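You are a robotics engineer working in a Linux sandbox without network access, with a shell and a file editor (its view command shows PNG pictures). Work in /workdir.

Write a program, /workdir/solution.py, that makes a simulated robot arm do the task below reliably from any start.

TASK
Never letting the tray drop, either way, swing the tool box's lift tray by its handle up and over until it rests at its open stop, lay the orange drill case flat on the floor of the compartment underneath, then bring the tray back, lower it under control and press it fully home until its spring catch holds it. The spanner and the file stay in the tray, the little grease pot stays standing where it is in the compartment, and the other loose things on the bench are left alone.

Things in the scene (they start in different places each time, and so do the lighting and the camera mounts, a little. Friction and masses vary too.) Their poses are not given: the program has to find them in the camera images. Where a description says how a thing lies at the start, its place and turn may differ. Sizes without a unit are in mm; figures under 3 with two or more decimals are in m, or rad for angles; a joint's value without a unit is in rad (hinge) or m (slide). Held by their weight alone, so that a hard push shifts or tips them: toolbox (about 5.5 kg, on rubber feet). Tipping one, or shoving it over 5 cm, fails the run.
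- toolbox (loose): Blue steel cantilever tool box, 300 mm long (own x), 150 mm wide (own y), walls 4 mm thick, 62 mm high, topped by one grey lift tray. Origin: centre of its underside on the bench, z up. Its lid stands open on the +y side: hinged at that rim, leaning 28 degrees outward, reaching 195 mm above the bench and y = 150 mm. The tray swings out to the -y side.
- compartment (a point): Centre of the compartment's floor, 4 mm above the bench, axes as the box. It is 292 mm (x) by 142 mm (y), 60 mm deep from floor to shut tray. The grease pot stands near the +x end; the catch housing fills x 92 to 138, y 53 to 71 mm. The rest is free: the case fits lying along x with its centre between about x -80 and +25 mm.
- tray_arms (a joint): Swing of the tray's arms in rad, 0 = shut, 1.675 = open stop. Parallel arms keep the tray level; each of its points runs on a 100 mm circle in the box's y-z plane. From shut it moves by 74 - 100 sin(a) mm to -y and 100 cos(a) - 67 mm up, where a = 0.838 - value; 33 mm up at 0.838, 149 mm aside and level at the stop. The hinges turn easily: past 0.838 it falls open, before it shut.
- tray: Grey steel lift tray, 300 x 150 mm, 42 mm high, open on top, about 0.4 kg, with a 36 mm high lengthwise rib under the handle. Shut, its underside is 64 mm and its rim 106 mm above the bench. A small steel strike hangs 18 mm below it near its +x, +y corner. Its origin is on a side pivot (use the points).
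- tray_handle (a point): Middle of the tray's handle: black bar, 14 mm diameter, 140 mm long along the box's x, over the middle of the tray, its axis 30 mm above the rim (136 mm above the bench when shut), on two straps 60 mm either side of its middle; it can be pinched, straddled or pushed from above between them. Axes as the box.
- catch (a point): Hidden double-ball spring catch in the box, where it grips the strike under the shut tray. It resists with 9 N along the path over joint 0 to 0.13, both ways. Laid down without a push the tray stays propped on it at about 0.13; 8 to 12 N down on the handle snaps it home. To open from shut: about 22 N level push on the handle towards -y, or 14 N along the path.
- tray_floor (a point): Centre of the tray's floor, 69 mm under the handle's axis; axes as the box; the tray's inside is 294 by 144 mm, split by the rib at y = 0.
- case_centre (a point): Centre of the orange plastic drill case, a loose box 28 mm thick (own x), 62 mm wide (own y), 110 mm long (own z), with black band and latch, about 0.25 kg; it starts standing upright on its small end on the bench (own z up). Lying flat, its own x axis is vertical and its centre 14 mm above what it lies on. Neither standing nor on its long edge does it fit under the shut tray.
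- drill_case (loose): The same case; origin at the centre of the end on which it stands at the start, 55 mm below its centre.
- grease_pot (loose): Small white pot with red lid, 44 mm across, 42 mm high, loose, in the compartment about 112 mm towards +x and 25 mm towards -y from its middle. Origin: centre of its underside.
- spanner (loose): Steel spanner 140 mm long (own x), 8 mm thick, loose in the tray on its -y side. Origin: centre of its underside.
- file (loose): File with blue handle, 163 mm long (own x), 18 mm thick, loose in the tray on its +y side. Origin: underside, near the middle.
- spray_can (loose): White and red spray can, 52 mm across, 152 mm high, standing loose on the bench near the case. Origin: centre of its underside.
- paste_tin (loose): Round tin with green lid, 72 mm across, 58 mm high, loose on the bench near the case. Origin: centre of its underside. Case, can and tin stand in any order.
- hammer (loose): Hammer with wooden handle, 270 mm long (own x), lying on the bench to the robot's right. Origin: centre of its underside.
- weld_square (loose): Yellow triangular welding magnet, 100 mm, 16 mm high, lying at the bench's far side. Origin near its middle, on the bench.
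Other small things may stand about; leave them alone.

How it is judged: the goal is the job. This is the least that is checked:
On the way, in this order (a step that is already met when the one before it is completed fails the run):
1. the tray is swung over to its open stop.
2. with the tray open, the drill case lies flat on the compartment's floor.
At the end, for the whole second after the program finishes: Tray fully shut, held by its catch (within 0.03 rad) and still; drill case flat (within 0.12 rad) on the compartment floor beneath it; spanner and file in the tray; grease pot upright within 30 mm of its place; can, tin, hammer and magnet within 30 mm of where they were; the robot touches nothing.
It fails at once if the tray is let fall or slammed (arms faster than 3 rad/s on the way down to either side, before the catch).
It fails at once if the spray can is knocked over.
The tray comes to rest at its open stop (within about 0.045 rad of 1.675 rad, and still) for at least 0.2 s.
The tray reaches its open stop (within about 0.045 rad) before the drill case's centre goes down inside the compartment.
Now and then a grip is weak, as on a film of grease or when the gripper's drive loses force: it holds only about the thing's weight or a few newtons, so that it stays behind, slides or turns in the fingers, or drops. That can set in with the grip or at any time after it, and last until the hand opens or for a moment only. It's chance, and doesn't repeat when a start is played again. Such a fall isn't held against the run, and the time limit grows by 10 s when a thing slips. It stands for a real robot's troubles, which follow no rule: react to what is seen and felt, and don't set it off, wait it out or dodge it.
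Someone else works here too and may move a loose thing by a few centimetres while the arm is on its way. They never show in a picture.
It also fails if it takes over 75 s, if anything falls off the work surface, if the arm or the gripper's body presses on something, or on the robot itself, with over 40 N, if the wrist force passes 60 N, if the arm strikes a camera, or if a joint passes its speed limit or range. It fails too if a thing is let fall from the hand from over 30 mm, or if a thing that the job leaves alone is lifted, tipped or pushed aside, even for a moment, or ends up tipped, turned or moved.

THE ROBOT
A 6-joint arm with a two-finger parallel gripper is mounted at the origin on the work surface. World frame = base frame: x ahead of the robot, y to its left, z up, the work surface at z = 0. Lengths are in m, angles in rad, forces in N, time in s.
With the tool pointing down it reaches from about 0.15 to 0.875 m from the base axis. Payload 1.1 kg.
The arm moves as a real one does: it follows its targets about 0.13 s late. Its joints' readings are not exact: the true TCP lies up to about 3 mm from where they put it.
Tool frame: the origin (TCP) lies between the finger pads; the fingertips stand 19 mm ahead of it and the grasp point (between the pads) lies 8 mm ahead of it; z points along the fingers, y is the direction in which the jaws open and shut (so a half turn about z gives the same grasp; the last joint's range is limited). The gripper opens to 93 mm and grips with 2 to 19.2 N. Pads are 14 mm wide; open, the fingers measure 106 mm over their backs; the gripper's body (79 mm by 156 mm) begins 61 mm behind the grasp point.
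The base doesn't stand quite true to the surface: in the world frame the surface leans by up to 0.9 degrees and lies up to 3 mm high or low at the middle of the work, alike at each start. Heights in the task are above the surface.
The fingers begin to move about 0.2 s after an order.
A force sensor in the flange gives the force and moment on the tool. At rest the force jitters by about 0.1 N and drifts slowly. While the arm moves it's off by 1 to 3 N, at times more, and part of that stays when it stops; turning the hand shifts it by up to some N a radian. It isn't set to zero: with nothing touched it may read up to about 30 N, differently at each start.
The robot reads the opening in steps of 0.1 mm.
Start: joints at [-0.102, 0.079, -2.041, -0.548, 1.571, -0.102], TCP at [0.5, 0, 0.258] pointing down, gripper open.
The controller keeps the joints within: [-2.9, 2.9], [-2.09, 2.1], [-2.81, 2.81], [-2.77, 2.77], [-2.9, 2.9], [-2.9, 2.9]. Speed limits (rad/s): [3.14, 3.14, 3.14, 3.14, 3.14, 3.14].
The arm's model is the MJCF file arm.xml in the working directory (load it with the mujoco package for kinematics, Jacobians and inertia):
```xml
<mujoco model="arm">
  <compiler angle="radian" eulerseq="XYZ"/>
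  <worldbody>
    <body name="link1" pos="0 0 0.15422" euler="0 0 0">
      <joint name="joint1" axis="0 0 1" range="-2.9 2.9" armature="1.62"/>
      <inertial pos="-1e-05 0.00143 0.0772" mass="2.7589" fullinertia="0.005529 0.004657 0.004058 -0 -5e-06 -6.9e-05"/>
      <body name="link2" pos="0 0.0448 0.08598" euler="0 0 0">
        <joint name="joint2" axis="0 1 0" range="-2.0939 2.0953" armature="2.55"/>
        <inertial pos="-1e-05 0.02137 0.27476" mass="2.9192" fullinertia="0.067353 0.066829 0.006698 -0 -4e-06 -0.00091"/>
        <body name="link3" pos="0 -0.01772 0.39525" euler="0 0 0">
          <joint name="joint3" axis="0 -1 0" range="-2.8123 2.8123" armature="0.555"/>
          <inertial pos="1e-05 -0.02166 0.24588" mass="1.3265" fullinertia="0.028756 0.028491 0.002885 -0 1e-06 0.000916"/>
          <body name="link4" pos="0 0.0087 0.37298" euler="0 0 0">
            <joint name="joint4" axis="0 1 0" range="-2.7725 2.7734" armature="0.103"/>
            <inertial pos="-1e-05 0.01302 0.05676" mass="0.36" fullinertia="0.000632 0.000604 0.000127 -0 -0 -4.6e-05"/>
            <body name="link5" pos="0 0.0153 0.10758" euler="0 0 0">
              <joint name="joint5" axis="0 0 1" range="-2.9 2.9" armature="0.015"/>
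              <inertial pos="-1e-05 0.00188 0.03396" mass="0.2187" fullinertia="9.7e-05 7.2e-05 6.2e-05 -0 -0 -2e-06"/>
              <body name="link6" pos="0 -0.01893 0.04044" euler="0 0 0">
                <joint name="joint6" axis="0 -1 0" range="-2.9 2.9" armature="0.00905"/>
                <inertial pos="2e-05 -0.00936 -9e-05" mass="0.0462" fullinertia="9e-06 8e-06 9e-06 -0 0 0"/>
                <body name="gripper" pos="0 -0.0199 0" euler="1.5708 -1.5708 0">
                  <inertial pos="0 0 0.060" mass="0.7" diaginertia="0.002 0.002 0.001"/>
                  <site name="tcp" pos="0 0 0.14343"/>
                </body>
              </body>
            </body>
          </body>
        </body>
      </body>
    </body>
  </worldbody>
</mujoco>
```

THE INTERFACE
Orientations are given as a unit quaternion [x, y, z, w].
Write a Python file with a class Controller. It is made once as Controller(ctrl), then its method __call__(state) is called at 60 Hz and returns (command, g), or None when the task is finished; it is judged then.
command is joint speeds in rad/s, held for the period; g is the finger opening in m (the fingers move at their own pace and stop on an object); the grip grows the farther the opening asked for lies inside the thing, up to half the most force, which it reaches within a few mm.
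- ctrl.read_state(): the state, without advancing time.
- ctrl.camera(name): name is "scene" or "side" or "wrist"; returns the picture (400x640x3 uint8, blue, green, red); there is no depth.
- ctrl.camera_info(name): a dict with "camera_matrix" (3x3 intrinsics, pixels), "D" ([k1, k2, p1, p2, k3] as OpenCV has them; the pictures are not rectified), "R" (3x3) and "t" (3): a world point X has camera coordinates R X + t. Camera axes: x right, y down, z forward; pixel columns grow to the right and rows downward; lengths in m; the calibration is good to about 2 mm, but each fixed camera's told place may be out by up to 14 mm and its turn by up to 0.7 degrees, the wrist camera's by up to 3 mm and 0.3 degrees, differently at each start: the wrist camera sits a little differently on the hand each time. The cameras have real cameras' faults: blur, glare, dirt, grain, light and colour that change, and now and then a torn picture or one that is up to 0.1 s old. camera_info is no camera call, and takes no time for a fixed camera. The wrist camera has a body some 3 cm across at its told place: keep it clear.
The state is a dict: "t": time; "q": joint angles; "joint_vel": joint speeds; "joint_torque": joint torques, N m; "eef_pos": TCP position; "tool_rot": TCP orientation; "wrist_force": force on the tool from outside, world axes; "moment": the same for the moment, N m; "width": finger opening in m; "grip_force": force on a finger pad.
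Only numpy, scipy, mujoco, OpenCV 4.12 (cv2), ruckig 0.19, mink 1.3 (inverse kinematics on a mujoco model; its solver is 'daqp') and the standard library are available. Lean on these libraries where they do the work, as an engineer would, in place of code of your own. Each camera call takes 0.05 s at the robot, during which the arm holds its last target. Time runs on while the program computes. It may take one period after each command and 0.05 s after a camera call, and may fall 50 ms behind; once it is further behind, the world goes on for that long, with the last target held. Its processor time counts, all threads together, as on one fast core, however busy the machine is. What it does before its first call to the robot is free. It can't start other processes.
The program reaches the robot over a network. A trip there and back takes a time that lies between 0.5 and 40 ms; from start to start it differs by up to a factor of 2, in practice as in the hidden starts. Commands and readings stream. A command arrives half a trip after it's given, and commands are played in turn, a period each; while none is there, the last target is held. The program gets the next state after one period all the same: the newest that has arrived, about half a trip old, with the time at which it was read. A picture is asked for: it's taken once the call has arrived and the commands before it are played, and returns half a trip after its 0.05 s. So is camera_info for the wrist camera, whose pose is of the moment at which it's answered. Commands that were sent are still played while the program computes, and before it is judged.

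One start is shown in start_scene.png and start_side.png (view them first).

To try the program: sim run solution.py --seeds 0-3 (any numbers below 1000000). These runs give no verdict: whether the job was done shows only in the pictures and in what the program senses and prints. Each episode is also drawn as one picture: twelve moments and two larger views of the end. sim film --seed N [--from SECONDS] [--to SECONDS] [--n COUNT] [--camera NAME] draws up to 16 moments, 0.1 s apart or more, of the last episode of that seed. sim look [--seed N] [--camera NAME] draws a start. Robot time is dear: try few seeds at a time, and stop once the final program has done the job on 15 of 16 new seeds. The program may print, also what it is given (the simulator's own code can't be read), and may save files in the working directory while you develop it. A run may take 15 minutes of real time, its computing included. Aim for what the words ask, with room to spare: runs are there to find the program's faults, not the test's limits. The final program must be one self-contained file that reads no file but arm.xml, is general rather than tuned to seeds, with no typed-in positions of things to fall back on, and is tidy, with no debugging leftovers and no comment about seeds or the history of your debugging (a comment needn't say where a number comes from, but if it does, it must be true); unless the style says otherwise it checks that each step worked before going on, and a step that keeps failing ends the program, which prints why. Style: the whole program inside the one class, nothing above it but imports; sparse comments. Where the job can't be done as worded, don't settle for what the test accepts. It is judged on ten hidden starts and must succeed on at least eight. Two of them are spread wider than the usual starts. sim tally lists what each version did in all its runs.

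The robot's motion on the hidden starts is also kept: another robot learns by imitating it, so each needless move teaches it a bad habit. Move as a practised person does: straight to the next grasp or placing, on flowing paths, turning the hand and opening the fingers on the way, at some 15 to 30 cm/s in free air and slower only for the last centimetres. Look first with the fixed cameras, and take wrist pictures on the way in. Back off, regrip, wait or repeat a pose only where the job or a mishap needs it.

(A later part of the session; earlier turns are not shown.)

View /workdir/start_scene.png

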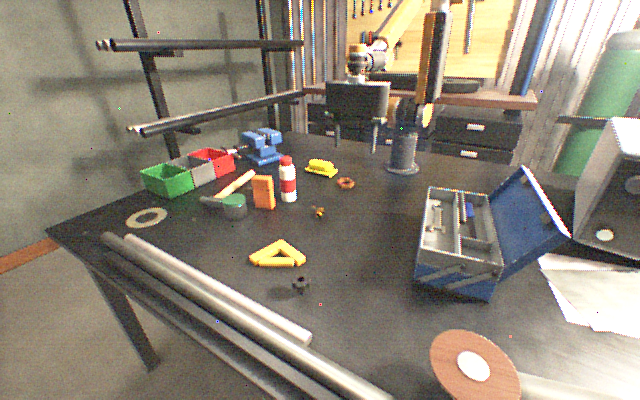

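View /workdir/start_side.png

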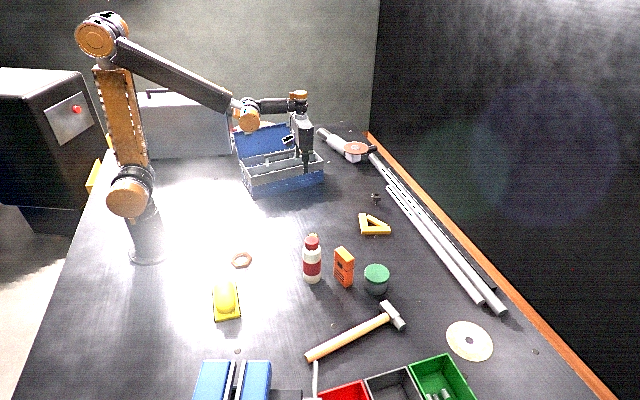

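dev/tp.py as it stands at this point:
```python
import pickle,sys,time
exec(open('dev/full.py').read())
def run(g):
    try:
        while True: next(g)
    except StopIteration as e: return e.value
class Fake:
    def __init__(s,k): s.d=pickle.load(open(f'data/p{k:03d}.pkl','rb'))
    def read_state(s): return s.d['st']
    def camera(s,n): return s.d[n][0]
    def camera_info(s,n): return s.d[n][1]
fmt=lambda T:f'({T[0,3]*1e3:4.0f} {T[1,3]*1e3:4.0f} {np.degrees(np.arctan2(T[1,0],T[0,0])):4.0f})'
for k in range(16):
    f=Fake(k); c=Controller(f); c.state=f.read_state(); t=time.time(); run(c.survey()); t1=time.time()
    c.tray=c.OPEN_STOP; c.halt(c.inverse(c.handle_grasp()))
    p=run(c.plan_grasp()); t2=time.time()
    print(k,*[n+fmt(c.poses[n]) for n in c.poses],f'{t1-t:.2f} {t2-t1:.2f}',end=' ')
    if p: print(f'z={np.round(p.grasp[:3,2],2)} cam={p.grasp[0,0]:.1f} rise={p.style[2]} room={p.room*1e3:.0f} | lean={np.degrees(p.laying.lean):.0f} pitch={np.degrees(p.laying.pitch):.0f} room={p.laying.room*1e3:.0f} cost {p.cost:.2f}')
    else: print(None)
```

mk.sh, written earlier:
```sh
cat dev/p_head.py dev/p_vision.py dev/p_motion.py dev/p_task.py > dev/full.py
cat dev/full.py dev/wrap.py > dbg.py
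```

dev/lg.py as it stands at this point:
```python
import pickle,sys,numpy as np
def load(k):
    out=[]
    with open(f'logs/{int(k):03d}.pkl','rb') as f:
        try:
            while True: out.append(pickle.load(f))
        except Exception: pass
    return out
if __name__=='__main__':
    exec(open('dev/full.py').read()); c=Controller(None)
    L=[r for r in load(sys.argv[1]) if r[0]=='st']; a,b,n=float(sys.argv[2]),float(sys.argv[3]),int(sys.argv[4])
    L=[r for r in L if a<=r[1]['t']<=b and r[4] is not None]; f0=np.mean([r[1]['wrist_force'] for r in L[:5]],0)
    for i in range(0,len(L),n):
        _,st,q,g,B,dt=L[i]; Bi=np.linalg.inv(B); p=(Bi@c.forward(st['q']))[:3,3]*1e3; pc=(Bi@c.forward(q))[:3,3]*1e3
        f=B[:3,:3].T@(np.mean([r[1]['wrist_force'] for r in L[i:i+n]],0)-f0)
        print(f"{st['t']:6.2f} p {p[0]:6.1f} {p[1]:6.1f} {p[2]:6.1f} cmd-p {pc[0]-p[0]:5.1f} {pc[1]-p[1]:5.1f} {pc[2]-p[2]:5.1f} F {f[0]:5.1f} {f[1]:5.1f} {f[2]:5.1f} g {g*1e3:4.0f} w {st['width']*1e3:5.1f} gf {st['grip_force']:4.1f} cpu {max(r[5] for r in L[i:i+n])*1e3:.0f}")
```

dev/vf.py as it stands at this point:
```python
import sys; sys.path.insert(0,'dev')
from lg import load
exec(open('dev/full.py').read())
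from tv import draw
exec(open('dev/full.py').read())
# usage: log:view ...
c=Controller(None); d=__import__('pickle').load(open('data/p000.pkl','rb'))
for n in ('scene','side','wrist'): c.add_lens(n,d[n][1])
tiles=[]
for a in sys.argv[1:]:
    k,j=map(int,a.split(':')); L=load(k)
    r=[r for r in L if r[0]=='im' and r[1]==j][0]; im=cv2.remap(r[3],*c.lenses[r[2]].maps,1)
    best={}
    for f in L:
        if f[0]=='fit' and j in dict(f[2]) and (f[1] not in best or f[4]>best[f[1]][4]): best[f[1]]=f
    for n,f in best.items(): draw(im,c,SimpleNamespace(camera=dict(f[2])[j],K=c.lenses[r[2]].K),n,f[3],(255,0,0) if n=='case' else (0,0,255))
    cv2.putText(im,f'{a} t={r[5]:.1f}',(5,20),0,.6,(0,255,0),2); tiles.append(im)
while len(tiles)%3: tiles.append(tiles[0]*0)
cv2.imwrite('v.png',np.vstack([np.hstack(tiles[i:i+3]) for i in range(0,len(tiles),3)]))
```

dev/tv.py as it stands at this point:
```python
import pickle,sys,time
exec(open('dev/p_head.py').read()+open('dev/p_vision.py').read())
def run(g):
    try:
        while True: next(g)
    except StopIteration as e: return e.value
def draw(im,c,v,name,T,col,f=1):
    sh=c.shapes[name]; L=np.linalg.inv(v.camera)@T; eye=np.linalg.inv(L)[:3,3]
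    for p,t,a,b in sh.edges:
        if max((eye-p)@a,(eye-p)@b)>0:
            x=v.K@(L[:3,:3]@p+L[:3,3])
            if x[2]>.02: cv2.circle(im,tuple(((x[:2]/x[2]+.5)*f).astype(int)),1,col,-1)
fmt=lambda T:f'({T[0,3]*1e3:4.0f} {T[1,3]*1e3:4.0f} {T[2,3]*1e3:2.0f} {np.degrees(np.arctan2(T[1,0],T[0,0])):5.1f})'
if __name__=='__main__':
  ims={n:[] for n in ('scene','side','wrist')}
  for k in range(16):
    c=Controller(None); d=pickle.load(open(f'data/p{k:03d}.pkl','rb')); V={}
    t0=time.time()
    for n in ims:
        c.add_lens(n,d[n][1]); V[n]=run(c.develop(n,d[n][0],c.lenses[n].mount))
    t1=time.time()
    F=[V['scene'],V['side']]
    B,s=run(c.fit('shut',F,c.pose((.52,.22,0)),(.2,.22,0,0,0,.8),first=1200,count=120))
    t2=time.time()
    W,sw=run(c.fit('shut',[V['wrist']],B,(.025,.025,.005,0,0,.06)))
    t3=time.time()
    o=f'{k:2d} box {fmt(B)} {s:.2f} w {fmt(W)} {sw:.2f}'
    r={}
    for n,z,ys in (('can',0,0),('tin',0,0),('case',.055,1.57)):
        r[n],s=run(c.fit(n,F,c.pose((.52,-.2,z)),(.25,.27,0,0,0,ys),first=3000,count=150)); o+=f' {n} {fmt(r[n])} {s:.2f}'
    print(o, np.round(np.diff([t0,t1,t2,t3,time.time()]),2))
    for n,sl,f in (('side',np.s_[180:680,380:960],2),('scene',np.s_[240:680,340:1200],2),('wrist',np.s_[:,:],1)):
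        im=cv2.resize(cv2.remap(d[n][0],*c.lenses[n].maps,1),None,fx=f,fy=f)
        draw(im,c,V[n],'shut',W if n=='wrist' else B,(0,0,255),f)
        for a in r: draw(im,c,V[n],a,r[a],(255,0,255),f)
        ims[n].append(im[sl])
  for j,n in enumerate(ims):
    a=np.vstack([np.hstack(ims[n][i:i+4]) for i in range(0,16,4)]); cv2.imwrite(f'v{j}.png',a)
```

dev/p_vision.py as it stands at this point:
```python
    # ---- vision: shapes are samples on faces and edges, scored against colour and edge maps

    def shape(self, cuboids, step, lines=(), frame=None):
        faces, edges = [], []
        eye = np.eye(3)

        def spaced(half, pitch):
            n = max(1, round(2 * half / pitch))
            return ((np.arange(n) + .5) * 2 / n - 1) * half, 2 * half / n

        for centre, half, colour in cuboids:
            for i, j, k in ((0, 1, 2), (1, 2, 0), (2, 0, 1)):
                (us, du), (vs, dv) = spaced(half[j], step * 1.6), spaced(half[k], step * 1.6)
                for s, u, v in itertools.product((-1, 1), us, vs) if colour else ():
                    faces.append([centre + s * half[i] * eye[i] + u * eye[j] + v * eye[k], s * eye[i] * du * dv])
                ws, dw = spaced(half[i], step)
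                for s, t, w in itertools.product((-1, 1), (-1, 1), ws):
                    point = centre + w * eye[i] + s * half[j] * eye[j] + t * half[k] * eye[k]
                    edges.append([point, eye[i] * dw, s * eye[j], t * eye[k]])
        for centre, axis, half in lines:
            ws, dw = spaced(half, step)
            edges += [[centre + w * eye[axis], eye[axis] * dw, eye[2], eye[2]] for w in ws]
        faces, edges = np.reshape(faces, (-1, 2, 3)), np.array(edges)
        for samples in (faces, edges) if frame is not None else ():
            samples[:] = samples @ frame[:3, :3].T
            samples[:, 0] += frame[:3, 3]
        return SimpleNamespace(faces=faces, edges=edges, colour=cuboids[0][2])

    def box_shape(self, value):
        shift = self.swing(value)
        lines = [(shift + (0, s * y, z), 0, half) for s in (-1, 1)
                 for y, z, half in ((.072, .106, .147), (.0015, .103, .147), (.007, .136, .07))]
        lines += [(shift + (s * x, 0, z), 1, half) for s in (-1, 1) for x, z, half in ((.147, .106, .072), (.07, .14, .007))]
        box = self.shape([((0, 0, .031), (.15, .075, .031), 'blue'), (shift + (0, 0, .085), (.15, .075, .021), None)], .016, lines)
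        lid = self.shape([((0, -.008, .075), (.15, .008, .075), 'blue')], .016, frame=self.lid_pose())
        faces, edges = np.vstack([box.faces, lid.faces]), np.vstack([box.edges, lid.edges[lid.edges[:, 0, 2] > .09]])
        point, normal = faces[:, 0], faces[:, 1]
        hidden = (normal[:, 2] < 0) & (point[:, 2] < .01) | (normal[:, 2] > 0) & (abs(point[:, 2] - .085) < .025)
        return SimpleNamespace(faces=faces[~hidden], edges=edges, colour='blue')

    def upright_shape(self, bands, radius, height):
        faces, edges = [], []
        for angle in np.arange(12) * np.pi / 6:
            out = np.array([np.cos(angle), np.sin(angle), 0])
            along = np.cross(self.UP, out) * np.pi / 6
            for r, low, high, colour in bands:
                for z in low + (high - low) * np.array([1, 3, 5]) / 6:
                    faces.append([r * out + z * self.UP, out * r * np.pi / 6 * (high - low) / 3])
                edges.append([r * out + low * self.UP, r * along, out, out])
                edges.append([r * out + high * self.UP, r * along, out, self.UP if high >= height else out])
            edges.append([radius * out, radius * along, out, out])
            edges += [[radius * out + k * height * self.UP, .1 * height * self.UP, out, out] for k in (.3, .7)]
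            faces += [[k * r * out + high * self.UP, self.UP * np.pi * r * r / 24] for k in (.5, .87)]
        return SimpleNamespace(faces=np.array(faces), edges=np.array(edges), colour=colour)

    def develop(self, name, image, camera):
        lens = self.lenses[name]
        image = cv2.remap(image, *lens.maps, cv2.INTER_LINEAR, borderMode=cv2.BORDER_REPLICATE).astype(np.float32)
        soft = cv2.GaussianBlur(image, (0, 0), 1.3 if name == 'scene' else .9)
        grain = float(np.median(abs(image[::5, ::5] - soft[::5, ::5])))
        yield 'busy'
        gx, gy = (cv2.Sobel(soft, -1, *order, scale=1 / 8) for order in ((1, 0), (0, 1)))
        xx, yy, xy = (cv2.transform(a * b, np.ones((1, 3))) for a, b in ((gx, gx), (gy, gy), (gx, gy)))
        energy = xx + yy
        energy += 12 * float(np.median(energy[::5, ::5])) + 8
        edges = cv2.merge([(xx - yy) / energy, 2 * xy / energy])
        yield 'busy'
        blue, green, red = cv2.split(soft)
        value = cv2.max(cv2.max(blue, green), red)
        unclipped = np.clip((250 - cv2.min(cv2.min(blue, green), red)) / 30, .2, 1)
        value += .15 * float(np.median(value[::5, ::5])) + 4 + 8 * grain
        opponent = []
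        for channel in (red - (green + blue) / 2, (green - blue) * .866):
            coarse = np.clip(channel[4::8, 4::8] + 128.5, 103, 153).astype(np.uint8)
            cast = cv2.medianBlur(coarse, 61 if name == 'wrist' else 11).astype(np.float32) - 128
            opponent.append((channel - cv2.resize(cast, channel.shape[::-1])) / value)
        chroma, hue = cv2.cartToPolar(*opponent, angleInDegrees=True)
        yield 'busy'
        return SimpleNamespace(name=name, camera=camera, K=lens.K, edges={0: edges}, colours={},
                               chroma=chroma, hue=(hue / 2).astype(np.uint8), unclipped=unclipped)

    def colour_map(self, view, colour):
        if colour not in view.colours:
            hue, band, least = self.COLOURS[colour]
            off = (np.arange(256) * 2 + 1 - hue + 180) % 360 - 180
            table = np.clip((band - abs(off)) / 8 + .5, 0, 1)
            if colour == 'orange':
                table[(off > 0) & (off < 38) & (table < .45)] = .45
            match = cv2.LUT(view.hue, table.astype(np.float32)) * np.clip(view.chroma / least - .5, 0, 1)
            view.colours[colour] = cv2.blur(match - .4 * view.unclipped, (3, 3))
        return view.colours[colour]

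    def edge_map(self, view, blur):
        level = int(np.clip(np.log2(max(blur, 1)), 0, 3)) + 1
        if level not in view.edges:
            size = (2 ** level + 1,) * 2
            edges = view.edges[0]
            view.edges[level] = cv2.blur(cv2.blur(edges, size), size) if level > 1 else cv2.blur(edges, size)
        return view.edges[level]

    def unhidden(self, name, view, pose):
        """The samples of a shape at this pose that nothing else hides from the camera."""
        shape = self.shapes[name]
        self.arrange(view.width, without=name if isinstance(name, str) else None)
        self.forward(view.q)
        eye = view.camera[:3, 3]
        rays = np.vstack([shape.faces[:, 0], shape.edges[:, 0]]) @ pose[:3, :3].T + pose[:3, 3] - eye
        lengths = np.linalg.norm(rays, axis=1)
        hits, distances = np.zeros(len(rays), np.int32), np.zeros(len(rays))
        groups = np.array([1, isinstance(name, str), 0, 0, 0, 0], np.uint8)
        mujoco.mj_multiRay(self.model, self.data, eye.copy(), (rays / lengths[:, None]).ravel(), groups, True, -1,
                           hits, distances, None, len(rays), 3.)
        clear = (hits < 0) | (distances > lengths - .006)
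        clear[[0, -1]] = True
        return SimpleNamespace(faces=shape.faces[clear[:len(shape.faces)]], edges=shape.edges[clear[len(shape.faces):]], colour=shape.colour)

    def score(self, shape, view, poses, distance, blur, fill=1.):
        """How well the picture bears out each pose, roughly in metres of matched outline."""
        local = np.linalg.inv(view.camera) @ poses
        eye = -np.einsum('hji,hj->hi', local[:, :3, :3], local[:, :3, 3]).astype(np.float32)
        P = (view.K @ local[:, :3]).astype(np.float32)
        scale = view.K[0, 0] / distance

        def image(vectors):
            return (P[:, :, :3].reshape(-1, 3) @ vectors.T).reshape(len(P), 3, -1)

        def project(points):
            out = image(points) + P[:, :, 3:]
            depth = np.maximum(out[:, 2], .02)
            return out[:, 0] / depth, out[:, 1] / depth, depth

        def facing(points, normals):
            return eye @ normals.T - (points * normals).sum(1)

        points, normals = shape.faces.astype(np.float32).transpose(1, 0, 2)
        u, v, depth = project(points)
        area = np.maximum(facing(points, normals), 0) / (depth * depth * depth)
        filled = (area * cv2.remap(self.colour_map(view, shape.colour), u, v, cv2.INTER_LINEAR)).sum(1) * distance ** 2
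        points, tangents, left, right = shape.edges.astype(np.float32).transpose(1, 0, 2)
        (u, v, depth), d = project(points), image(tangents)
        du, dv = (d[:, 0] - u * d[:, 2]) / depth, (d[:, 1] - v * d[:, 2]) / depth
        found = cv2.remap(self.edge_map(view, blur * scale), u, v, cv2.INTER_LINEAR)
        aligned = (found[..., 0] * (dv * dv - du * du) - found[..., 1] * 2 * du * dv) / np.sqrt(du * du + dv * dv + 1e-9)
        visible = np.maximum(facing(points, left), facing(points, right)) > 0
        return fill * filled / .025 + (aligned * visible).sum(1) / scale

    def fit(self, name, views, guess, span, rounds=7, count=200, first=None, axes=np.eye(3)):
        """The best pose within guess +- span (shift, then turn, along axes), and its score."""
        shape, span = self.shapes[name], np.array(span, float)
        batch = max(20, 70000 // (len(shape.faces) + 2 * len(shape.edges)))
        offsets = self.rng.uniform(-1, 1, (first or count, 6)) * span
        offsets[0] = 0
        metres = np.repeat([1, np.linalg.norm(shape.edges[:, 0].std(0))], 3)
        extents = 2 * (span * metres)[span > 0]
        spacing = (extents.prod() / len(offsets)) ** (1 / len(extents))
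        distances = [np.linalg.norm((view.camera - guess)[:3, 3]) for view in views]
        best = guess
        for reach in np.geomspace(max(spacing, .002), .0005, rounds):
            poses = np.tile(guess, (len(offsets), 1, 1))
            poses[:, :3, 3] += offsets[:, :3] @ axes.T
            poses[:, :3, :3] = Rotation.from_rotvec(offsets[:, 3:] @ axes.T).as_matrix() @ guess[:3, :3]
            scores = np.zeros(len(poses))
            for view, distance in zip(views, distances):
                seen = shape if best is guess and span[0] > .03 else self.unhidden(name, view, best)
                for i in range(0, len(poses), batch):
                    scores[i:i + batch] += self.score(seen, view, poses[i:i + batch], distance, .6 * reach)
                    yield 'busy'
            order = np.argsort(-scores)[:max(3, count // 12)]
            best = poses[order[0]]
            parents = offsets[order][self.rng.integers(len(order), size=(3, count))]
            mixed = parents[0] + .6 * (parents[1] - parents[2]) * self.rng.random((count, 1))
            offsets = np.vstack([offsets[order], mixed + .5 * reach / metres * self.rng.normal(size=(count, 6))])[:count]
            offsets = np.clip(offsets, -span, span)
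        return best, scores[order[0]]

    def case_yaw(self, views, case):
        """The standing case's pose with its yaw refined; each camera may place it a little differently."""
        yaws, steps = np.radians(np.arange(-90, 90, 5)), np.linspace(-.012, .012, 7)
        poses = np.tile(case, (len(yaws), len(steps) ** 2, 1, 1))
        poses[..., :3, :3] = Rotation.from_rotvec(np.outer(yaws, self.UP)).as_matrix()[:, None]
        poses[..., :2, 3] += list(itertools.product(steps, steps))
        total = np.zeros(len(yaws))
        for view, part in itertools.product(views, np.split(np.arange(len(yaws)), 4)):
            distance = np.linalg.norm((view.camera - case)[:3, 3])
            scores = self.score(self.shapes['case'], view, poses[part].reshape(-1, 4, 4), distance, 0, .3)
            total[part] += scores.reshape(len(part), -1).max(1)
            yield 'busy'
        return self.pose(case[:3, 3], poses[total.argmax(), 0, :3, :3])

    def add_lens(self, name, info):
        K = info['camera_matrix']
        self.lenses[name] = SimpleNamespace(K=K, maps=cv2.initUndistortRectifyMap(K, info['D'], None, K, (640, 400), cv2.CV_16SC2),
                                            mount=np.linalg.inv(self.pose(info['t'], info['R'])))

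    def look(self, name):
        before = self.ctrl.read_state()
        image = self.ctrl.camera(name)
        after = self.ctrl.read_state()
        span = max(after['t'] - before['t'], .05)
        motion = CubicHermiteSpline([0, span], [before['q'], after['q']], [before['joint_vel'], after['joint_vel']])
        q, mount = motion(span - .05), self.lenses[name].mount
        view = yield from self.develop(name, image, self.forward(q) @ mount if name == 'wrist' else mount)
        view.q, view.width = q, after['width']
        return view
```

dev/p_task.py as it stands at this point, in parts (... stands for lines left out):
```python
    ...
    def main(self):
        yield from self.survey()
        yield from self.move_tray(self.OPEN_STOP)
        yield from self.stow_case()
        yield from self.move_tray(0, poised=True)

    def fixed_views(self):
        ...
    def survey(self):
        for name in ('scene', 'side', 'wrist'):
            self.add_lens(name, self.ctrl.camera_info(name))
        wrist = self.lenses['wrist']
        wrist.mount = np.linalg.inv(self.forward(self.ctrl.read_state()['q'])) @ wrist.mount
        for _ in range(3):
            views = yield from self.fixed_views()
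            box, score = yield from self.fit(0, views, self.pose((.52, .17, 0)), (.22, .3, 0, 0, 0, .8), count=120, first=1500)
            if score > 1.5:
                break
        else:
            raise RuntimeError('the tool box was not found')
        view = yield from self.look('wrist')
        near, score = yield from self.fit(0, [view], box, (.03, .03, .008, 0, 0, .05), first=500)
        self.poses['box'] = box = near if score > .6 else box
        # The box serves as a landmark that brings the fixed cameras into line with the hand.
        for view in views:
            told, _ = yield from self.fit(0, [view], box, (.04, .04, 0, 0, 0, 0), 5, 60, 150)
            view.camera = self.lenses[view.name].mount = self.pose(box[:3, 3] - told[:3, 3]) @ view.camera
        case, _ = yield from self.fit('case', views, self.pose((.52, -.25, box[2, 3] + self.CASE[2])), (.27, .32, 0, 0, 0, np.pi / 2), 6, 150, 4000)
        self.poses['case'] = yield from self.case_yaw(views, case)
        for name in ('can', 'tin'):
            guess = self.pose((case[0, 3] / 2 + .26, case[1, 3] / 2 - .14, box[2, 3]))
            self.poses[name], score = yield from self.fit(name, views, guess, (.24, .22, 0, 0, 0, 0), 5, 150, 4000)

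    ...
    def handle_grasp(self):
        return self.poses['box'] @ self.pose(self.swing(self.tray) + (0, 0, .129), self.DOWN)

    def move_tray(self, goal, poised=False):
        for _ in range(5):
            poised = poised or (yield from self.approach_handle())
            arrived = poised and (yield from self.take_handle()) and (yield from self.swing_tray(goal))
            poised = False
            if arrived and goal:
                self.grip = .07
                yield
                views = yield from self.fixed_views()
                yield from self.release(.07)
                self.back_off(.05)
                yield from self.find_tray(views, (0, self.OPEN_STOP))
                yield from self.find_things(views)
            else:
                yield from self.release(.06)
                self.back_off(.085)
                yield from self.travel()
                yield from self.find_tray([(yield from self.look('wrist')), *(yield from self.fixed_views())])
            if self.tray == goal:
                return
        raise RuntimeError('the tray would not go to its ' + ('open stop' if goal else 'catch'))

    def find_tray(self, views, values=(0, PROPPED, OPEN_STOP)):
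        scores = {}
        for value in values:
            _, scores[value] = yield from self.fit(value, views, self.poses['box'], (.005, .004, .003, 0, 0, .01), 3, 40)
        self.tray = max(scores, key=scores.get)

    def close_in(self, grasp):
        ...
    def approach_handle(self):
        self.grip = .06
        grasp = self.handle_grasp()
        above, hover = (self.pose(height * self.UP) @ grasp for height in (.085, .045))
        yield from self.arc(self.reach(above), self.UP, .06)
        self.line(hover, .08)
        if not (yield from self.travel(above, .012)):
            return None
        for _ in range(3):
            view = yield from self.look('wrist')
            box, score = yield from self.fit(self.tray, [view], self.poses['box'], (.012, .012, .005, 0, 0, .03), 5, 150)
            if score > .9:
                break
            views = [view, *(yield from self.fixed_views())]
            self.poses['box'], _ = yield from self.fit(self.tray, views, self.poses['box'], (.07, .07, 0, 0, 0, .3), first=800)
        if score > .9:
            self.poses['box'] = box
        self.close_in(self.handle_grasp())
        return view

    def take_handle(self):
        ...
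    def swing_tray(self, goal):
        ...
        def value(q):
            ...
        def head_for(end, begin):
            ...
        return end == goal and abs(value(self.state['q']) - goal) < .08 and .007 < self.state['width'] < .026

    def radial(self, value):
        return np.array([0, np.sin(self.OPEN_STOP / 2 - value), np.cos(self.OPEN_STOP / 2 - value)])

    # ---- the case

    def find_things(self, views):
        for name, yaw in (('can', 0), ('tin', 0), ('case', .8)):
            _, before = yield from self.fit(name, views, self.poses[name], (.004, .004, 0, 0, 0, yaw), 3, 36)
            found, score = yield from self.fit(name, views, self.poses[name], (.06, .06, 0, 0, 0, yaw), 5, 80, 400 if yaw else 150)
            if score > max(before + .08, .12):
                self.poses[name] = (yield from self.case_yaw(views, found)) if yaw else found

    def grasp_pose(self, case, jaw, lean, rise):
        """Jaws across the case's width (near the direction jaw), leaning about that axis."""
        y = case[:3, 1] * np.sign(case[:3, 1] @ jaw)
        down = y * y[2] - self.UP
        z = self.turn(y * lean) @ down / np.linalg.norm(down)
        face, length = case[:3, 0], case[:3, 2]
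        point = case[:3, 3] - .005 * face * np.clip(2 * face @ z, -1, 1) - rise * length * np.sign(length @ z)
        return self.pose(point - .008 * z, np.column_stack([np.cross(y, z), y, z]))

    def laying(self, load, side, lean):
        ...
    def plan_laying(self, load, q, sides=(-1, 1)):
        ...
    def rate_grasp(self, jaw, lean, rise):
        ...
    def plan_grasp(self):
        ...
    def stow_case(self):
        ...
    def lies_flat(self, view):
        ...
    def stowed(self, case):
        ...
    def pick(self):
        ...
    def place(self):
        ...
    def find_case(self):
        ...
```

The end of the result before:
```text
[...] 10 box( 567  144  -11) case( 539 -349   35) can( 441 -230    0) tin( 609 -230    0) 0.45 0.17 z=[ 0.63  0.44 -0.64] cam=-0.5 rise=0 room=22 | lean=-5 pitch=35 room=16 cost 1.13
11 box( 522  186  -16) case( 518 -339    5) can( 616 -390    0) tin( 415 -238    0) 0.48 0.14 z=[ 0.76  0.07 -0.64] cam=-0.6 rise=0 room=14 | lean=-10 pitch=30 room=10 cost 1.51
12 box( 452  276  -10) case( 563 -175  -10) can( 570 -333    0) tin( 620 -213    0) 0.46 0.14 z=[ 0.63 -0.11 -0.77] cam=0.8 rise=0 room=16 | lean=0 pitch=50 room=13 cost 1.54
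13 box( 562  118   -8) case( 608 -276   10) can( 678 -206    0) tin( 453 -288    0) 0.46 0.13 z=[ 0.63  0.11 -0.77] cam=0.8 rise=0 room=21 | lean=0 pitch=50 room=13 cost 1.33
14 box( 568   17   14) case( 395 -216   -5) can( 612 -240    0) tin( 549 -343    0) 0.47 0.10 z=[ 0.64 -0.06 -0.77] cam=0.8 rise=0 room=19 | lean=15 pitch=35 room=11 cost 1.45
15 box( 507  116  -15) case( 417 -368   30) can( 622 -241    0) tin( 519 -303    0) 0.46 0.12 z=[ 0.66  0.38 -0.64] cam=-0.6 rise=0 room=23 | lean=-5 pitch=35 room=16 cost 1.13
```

```bash
cd /workdir; cat > dev/tm.py <<'E'
import sys,pickle; sys.path.insert(0,'dev')
from lg import load
exec(open('dev/full.py').read())
c=Controller(None); d=pickle.load(open('data/p000.pkl','rb')); c.add_lens('wrist',d['wrist'][1])
L=load(1); r=[r for r in L if r[0]=='im' and r[1]==3][0]; B=[f for f in L if f[0]=='fit' and f[2][0][0]==3][0][3]
C=np.linalg.inv(B)@r[4]
for px,z in (((220,97),.1),((220,102),.1),((220,97),.103),((220,102),.103),((278,83),.14),((285,326),.14),((174,99),.103),((174,99),.097)):
    ray=C[:3,:3]@np.linalg.inv(c.lenses['wrist'].K)@[*px,1]; print(px,np.round((C[:3,3]+ray*(z-C[2,3])/ray[2])*1e3,1))
E
python dev/tm.py
```

```text
(220, 97) [ 62.   39.9 100. ]
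(220, 102) [ 59.1  40.1 100. ]
(220, 97) [ 62.1  39.1 103. ]
(220, 102) [ 59.2  39.3 103. ]
(278, 83) [ 69.3   0.  140. ]
(285, 326) [-70.4   1.  140. ]
(174, 99) [ 61.1  66.8 103. ]
(174, 99) [61. 69. 97.]
```

```bash
cd /workdir; python - <<'E'
v=open('dev/p_vision.py').read()
v=v.replace("""        box = self.shape([((0, 0, .031)""","""        lines += [(shift + (x, .037, .1), 1, .034) for x in (.059, .062)]
        box = self.shape([((0, 0, .031)""")
open('dev/p_vision.py','w').write(v)
t=open('dev/p_task.py').read()
t=t.replace("""(.03, .03, .008, 0, 0, .05), first=500)""","""(.012, .03, .007, 0, 0, .05), first=500, axes=box[:3, :3])""")
a=t.index("        # The box serves"); b=t.index("        case, _ = yield from self.fit('case', views, self.pose((.52")
t=t[:a]+t[b:]
t=t.replace("self.swing(self.tray) + (0, 0, .129)","self.swing(self.tray) + (-.01, 0, .129)")
t=t.replace("(.012, .012, .005, 0, 0, .03), 5, 150)","(.025, .012, .005, 0, 0, .03), 6, 120, 300)")
a=t.index("    def find_things"); b=t.index("    def grasp_pose")
t=t[:a]+'''    def find_things(self, views):
        box = self.poses['box']
        for view in views:
            # The box serves as a landmark that brings a fixed camera into line with the hand.
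            told, _ = yield from self.fit(self.OPEN_STOP, [view], box, (.035, .035, 0, 0, 0, 0), 4, 40, 120)
            view.camera = self.lenses[view.name].mount = self.pose(box[:3, 3] - told[:3, 3]) @ view.camera
        for name, yaw in (('can', 0), ('tin', 0), ('case', .8)):
            found, score = yield from self.fit(name, views, self.poses[name], (.07, .07, 0, 0, 0, yaw), 4, 60, 600 if yaw else 250)
            if score > .12:
                self.poses[name] = (yield from self.case_yaw(views, found)) if yaw else found

'''+t[b:]
t=t.replace("""                yield from self.find_tray(views, (0, self.OPEN_STOP))
                yield from self.find_things(views)
""","""                yield from self.find_tray(views, (0, self.OPEN_STOP))
""")
t=t.replace("""                yield from self.find_tray([(yield from self.look('wrist')), *(yield from self.fixed_views())])
            if self.tray == goal:
                return
""","""                views = yield from self.fixed_views()
                yield from self.find_tray([(yield from self.look('wrist')), *views])
            if self.tray == goal:
                return views
""")
t=t.replace("""        yield from self.move_tray(self.OPEN_STOP)
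""","""        views = yield from self.move_tray(self.OPEN_STOP)
        yield from self.find_things(views)
""")
t=t.replace("""        for value in values:
            _, scores[value] = yield from self.fit(value, views, self.poses['box'], (.005, .004, .003, 0, 0, .01), 3, 40)
""","""        for value, view in itertools.product(values, views):
            span = (.004, .003, .003, 0, 0, .01) if view.name == 'wrist' else (.025, .025, 0, 0, 0, 0)
            scores[value] += (yield from self.fit(value, [view], self.poses['box'], span, 3, 30, 60))[1] * (3 if view.name == 'wrist' else 1)
""").replace("        scores = {}\n","        scores = dict.fromkeys(values, 0)\n")
open('dev/p_task.py','w').write(t)
E
sh dev/mk.sh; OPENBLAS_NUM_THREADS=1 python dev/tp.py | cut -c1-100; sim run dbg.py --seeds 2-4 | grep -v "fit 0.13\|[<>] plan_grasp"
```

```text
0 box( 562  187  -16) case( 430 -172   -5) can( 595 -270    0) tin( 501 -354    0) 0.46 0.16 z=[ 0.6
1 box( 558  133   16) case( 524 -270  -10) can( 656 -296    0) tin( 546 -381    0) 0.44 0.12 z=[ 0.6
2 box( 536  215  -13) case( 614 -210  -30) can( 474 -195    0) tin( 543 -355    0) 0.44 0.11 z=[-0.5
3 box( 530   30    3) case( 527 -266    0) can( 635 -220    0) tin( 428 -224    0) 0.40 0.22 z=[ 0.5
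4 box( 567  105  -14) case( 601 -337  -10) can( 525 -311    0) tin( 442 -245    0) 0.44 0.10 z=[-0.6
5 box( 490  249   -7) case( 470 -511  -30) can( 652 -259    0) tin( 485 -263    0) 0.41 0.14 z=[ 0.5
6 box( 502  191   -4) case( 520 -183   -5) can( 604 -243    0) tin( 599 -326    0) 0.41 0.12 z=[ 0.6
7 box( 534  207   -9) case( 647 -197   25) can( 471 -225    0) tin( 558 -366    0) 0.42 0.17 z=[-0.6
8 box( 563  201   10) case( 554 -426    0) can( 421 -266    0) tin( 618 -281    0) 0.43 0.13 z=[ 0.7
9 box( 517  139   10) case( 643 -268   40) can( 641 -381    0) tin( 453 -223    0) 0.42 0.17 z=[-0.5
10 box( 567  144  -11) case( 538 -329   35) can( 441 -210    0) tin( 605 -215    0) 0.42 0.16 z=[ 0.
11 box( 529  182  -15) case( 520 -343    5) can( 627 -372    0) tin( 418 -247    0) 0.42 0.13 z=[ 0.
12 box( 451  279  -10) case( 555 -181  -10) can( 552 -339    0) tin( 627 -212    0) 0.41 0.18 z=[ 0.
13 box( 564  117   -8) case( 600 -276   10) can( 671 -206    0) tin( 446 -290    0) 0.42 0.13 z=[ 0.
14 box( 568   17   14) case( 389 -218   -5) can( 605 -244    0) tin( 543 -348    0) 0.44 0.10 z=[ 0.
15 box( 507  116  -15) case( 412 -378   30) can( 620 -250    0) tin( 516 -313    0) 0.43 0.10 z=[ 0.
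seed 2: ran (20.37 s)
  peaks (forces smoothed over 0.04 s; joint_speed as a share of its limit): {'wrist_N': 19.1, 'joint_speed': 0.6}; upsets: ['drill_case was moved 19 mm at 7.3 s']
  printed:
    LOG 3
    0.40 fit 0 ['scene0', 'side1'] p=[543 219   0] rv=[  0.   0. -14.] d=[23 49  0] s=6.11
    0.62 fit 0 ['wrist2'] p=[535 215  -7] rv=[  0.    0.  -13.3] d=[-8 -4 -7] s=1.22
    0.73 fit case ['scene0', 'side1'] p=[ 613 -211   48] rv=[  0.    0.  -30.8] d=[93 39  0] s=0.53
    0.87 fit can ['scene0', 'side1'] p=[ 473 -196   -7] rv=[0. 0. 0.] d=[-93  50   0] s=0.46
    0.93 fit tin ['scene0', 'side1'] p=[ 543 -355   -7] rv=[0. 0. 0.] d=[ -24 -110    0] s=0.43
    0.93 > move_tray 1.675
    0.93 > approach_handle
    2.35 fit 0 ['wrist3'] p=[537 216  -2] rv=[  0.   0. -14.] d=[1 1 5] s=1.05
    2.35 < approach_handle 
    2.35 > take_handle
    3.62 < take_handle True
    3.62 > swing_tray 1.675
    5.60 < swing_tray True
    5.89 fit 0 ['scene4'] p=[536 218  -2] rv=[  0.   0. -14.] d=[0 1 0] s=1.87
    5.89 fit 0 ['side5'] p=[552 223  -2] rv=[  0.   0. -14.] d=[15  6  0] s=1.65
    5.91 fit 1.675 ['scene4'] p=[537 221  -2] rv=[  0.   0. -14.] d=[0 4 0] s=2.68
    5.91 fit 1.675 ['side5'] p=[551 228  -2] rv=[  0.   0. -14.] d=[14 12  0] s=2.78
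    5.91 < move_tray 
    5.91 > find_things
    5.92 fit 1.675 ['scene4'] p=[537 221  -2] rv=[  0.   0. -14.] d=[0 4 0] s=2.67
    5.94 fit 1.675 ['side5'] p=[551 228  -2] rv=[  0.   0. -14.] d=[14 11  0] s=2.78
    5.96 fit can ['scene4', 'side5'] p=[ 459 -207   -7] rv=[0. 0. 0.] d=[-14 -11   0] s=0.54
    5.97 fit tin ['scene4', 'side5'] p=[ 527 -365   -7] rv=[0. 0. 0.] d=[-16 -10   0] s=0.44
    6.01 fit case ['scene4', 'side5'] p=[ 598 -228   48] rv=[  0.    0.  -29.5] d=[-15 -17   0] s=0.66
    6.06 < find_things 
    6.06 > stow_case
    6.06 > pick
    6.19 plan [-0.5567  0.3214 -0.766 ] [ 0.6634 -0.383  -0.6428] 0 0.0191 -0.0873 0.7854 1.448
    8.26 fit case ['wrist6'] p=[ 608 -242   54] rv=[  0.    0.  -42.2] d=[  9 -15   6] s=0.41
    8.26 fit can ['wrist6'] p=[ 442 -214   -7] rv=[0. 0. 0.] d=[-17  -7   0] s=0.08
    8.28 fit tin ['wrist6'] p=[ 509 -372   -7] rv=[0. 0. 0.] d=[-18  -7   0] s=0.28
    9.47 < pick True
    9.47 > place
    12.12 fit case ['wrist7'] p=[505 209 151] rv=[-47.8 -37.5 -95.3] d=[-1  1  5] s=0.22
    12.16 fit case ['wrist7'] p=[504 202 174] rv=[-83.3 -65.3 -76.6] d=[-1 -7 23] s=0.25
    12.16 lay -0.2618 0.4635 0.0087 [-0.0047  0.0014  0.0074]
    14.46 < place True
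    14.46 > approach_handle
    16.33 fit 1.675 ['wrist8'] p=[535 215  -1] rv=[  0.    0.  -13.8] d=[-1 -2  1] s=1.30
    16.33 < approach_handle 
    16.33 > lies_flat
    16.35 fit case ['wrist8'] p=[486 233  12] rv=[-66.9 -70.8 -66.9] d=[-21   9  -4] s=-0.13
    16.38 fit case ['wrist8'] p=[469 217 -12] rv=[-82.8 -99.  -40.5] d=[-17 -16 -24] s=-0.05
    16.38 < lies_flat False
    16.38 > find_case
    17.66 fit case ['wrist9', 'scene10', 'side11'] p=[358 153  48] rv=[ 0.   0.  -4.3] d=[-135   76   -6] s=0.15
    17.69 fit case ['wrist9', 'scene10', 'side11'] p=[359 155  43] rv=[ 3.5 -0.8 -2.4] d=[ 2  2 -5] s=0.14
    17.91 fit case ['wrist9', 'scene10', 'side11'] p=[373 261 162] rv=[ 0.   0.  82.8] d=[-119  185   48] s=0.19
    17.96 fit case ['wrist9', 'scene10', 'side11'] p=[371 253 163] rv=[-8.1 12.1 79.4] d=[-2 -8  0] s=0.23
    18.12 fit case ['wrist9', 'scene10', 'side11'] p=[ 292 -125    8] rv=[-43.2  82.3  43.2] d=[-200 -201   -4] s=0.17
    18.19 fit case ['wrist9', 'scene10', 'side11'] p=[ 272 -117   -5] rv=[-32.7  86.4  57.6] d=[-20   8 -13] s=0.32
    18.36 fit case ['wrist9', 'scene10', 'side11'] p=[518 110  80] rv=[ 11.6  89.5 -11.6] d=[26 34  7] s=0.11
    18.43 fit case ['wrist9', 'scene10', 'side11'] p=[515 121 102] rv=[-31.4  95.9 -34.5] d=[-3 11 22] s=0.33
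    18.61 fit case ['wrist9', 'scene10', 'side11'] p=[427  51  33] rv=[74.3 60.9 60.9] d=[-65 -25   3] s=0.07
    18.64 fit case ['wrist9', 'scene10', 'side11'] p=[422  71  14] rv=[44.  83.1 35.9] d=[ -6  20 -18] s=0.15
    18.84 fit case ['wrist9', 'scene10', 'side11'] p=[519 121 100] rv=[72.2 64.6 64.6] d=[27 44 10] s=0.45
    18.91 fit case ['wrist9', 'scene10', 'side11'] p=[518 118 101] rv=[71.1 68.2 61.2] d=[-1 -2  1] s=0.53
    18.91 < find_case 
    18.91 > pick
    Stopped: there is no room to grasp the case
seed 3: ran (6.92 s)
  peaks (forces smoothed over 0.04 s; joint_speed as a share of its limit): {'wrist_N': 20.45, 'joint_speed': 0.11}; upsets: ['drill_case was moved 25 mm at 3.7 s']
  printed:
    LOG 2
    0.40 fit 0 ['scene0', 'side1'] p=[538  32   0] rv=[0.  0.  2.7] d=[  18 -138    0] s=5.24
    0.61 fit 0 ['wrist2'] p=[530  30  -4] rv=[0.  0.  3.3] d=[-8 -2 -4] s=2.96
    0.74 fit case ['scene0', 'side1'] p=[ 527 -267   51] rv=[0.  0.  1.8] d=[  7 -17   0] s=0.56
    0.89 fit can ['scene0', 'side1'] p=[ 635 -219   -4] rv=[0. 0. 0.] d=[111  54   0] s=0.54
    0.96 fit tin ['scene0', 'side1'] p=[ 429 -223   -4] rv=[0. 0. 0.] d=[-95  50   0] s=0.44
    0.96 > move_tray 1.675
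    0.96 > approach_handle
    1.71 fit 0 ['wrist3'] p=[509  28   0] rv=[0.  0.  2.6] d=[-22  -1   4] s=1.94
    1.71 < approach_handle 
    1.71 > take_handle
    3.06 < take_handle True
    3.06 > swing_tray 1.675
    5.04 < swing_tray True
    5.32 fit 0 ['scene4'] p=[534  34   0] rv=[0.  0.  2.6] d=[25  6  0] s=1.90
    5.33 fit 0 ['side5'] p=[534  17   0] rv=[0.  0.  2.6] d=[ 25 -11   0] s=1.23
    5.35 fit 1.675 ['scene4'] p=[534  34   0] rv=[0.  0.  2.6] d=[25  6  0] s=2.68
    5.35 fit 1.675 ['side5'] p=[534  19   0] rv=[0.  0.  2.6] d=[25 -9  0] s=2.21
    5.35 < move_tray 
    5.35 > find_things
    5.37 fit 1.675 ['scene4'] p=[541  35   0] rv=[0.  0.  2.6] d=[32  6  0] s=2.91
    5.38 fit 1.675 ['side5'] p=[535  19   0] rv=[0.  0.  2.6] d=[26 -9  0] s=2.23
    5.40 fit can ['scene4', 'side5'] p=[ 609 -213   -4] rv=[0. 0. 0.] d=[-25   6   0] s=0.33
    5.42 fit tin ['scene4', 'side5'] p=[ 404 -217   -4] rv=[0. 0. 0.] d=[-24   7   0] s=0.23
    5.45 fit case ['scene4', 'side5'] p=[ 489 -241   51] rv=[0.  0.  1.9] d=[-38  26   0] s=0.40
    5.50 < find_things 
    5.50 > stow_case
    5.50 > pick
    Stopped: there is no room to grasp the case
seed 4: ran (10.42 s)
  peaks (forces smoothed over 0.04 s; joint_speed as a share of its limit): {'wrist_N': 21.52, 'joint_speed': 0.34}
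  printed:
    LOG 4
    0.42 fit 0 ['scene0', 'side1'] p=[554  97   0] rv=[  0.    0.  -13.2] d=[ 34 -73   0] s=4.49
    0.65 fit 0 ['wrist2'] p=[568 105  -4] rv=[  0.    0.  -13.7] d=[13  7 -4] s=2.75
    0.78 fit case ['scene0', 'side1'] p=[ 600 -337   51] rv=[ 0.   0.  -9.3] d=[ 80 -87   0] s=0.48
    0.90 fit can ['scene0', 'side1'] p=[ 525 -310   -4] rv=[0. 0. 0.] d=[-35  -2   0] s=0.31
    0.97 fit tin ['scene0', 'side1'] p=[ 442 -245   -4] rv=[0. 0. 0.] d=[-119   64    0] s=0.22
    0.97 > move_tray 1.675
    0.97 > approach_handle
    2.05 fit 0 ['wrist3'] p=[567 105  -3] rv=[  0.    0.  -13.9] d=[0 0 2] s=1.98
    2.05 < approach_handle 
    2.05 > take_handle
    3.35 < take_handle True
    3.35 > swing_tray 1.675
    5.32 < swing_tray True
    5.60 fit 0 ['scene4'] p=[548  98  -3] rv=[  0.    0.  -13.9] d=[-19  -7   0] s=2.13
    5.62 fit 0 ['side5'] p=[559  95  -3] rv=[  0.    0.  -13.9] d=[ -8 -10   0] s=1.11
    5.62 fit 1.675 ['scene4'] p=[546  98  -3] rv=[  0.    0.  -13.9] d=[-22  -7   0] s=2.37
    5.63 fit 1.675 ['side5'] p=[557  94  -3] rv=[  0.    0.  -13.9] d=[-11 -11   0] s=2.08
    5.63 < move_tray 
    5.63 > find_things
    5.63 fit 1.675 ['scene4'] p=[546  99  -3] rv=[  0.    0.  -13.9] d=[-21  -7   0] s=2.37
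    5.65 fit 1.675 ['side5'] p=[557  95  -3] rv=[  0.    0.  -13.9] d=[-10 -10   0] s=2.08
    5.67 fit can ['scene4', 'side5'] p=[ 536 -304   -4] rv=[0. 0. 0.] d=[11  6  0] s=0.31
    5.68 fit tin ['scene4', 'side5'] p=[ 453 -236   -4] rv=[0. 0. 0.] d=[11  9  0] s=0.24
    5.72 fit case ['scene4', 'side5'] p=[ 607 -340   51] rv=[  0.    0.  -12.9] d=[ 7 -3  0] s=0.47
    5.75 < find_things 
    5.75 > stow_case
    5.75 > pick
    5.90 plan [-0.4924  0.0868 -0.866 ] [ 0.8529 -0.1504 -0.5   ] 0 0.0149 -0.1745 0.8727 1.8718
    7.85 fit case ['wrist6'] p=[ 611 -337   57] rv=[ 0.   0.  -6.4] d=[4 3 6] s=0.50
    7.87 fit can ['wrist6'] p=[ 509 -274   -4] rv=[0. 0. 0.] d=[-27  30   0] s=0.02
    7.87 fit tin ['wrist6'] p=[ 447 -248   -4] rv=[0. 0. 0.] d=[ -6 -13   0] s=0.05
    9.02 < pick True
    9.02 > place
    Stopped: no clear path
seed 2 drawn, picture: /workdir/pics/film_22_2.png
seed 3 drawn, picture: /workdir/pics/film_22_3.png
seed 4 drawn, picture: /workdir/pics/film_22_4.png
3 run
```

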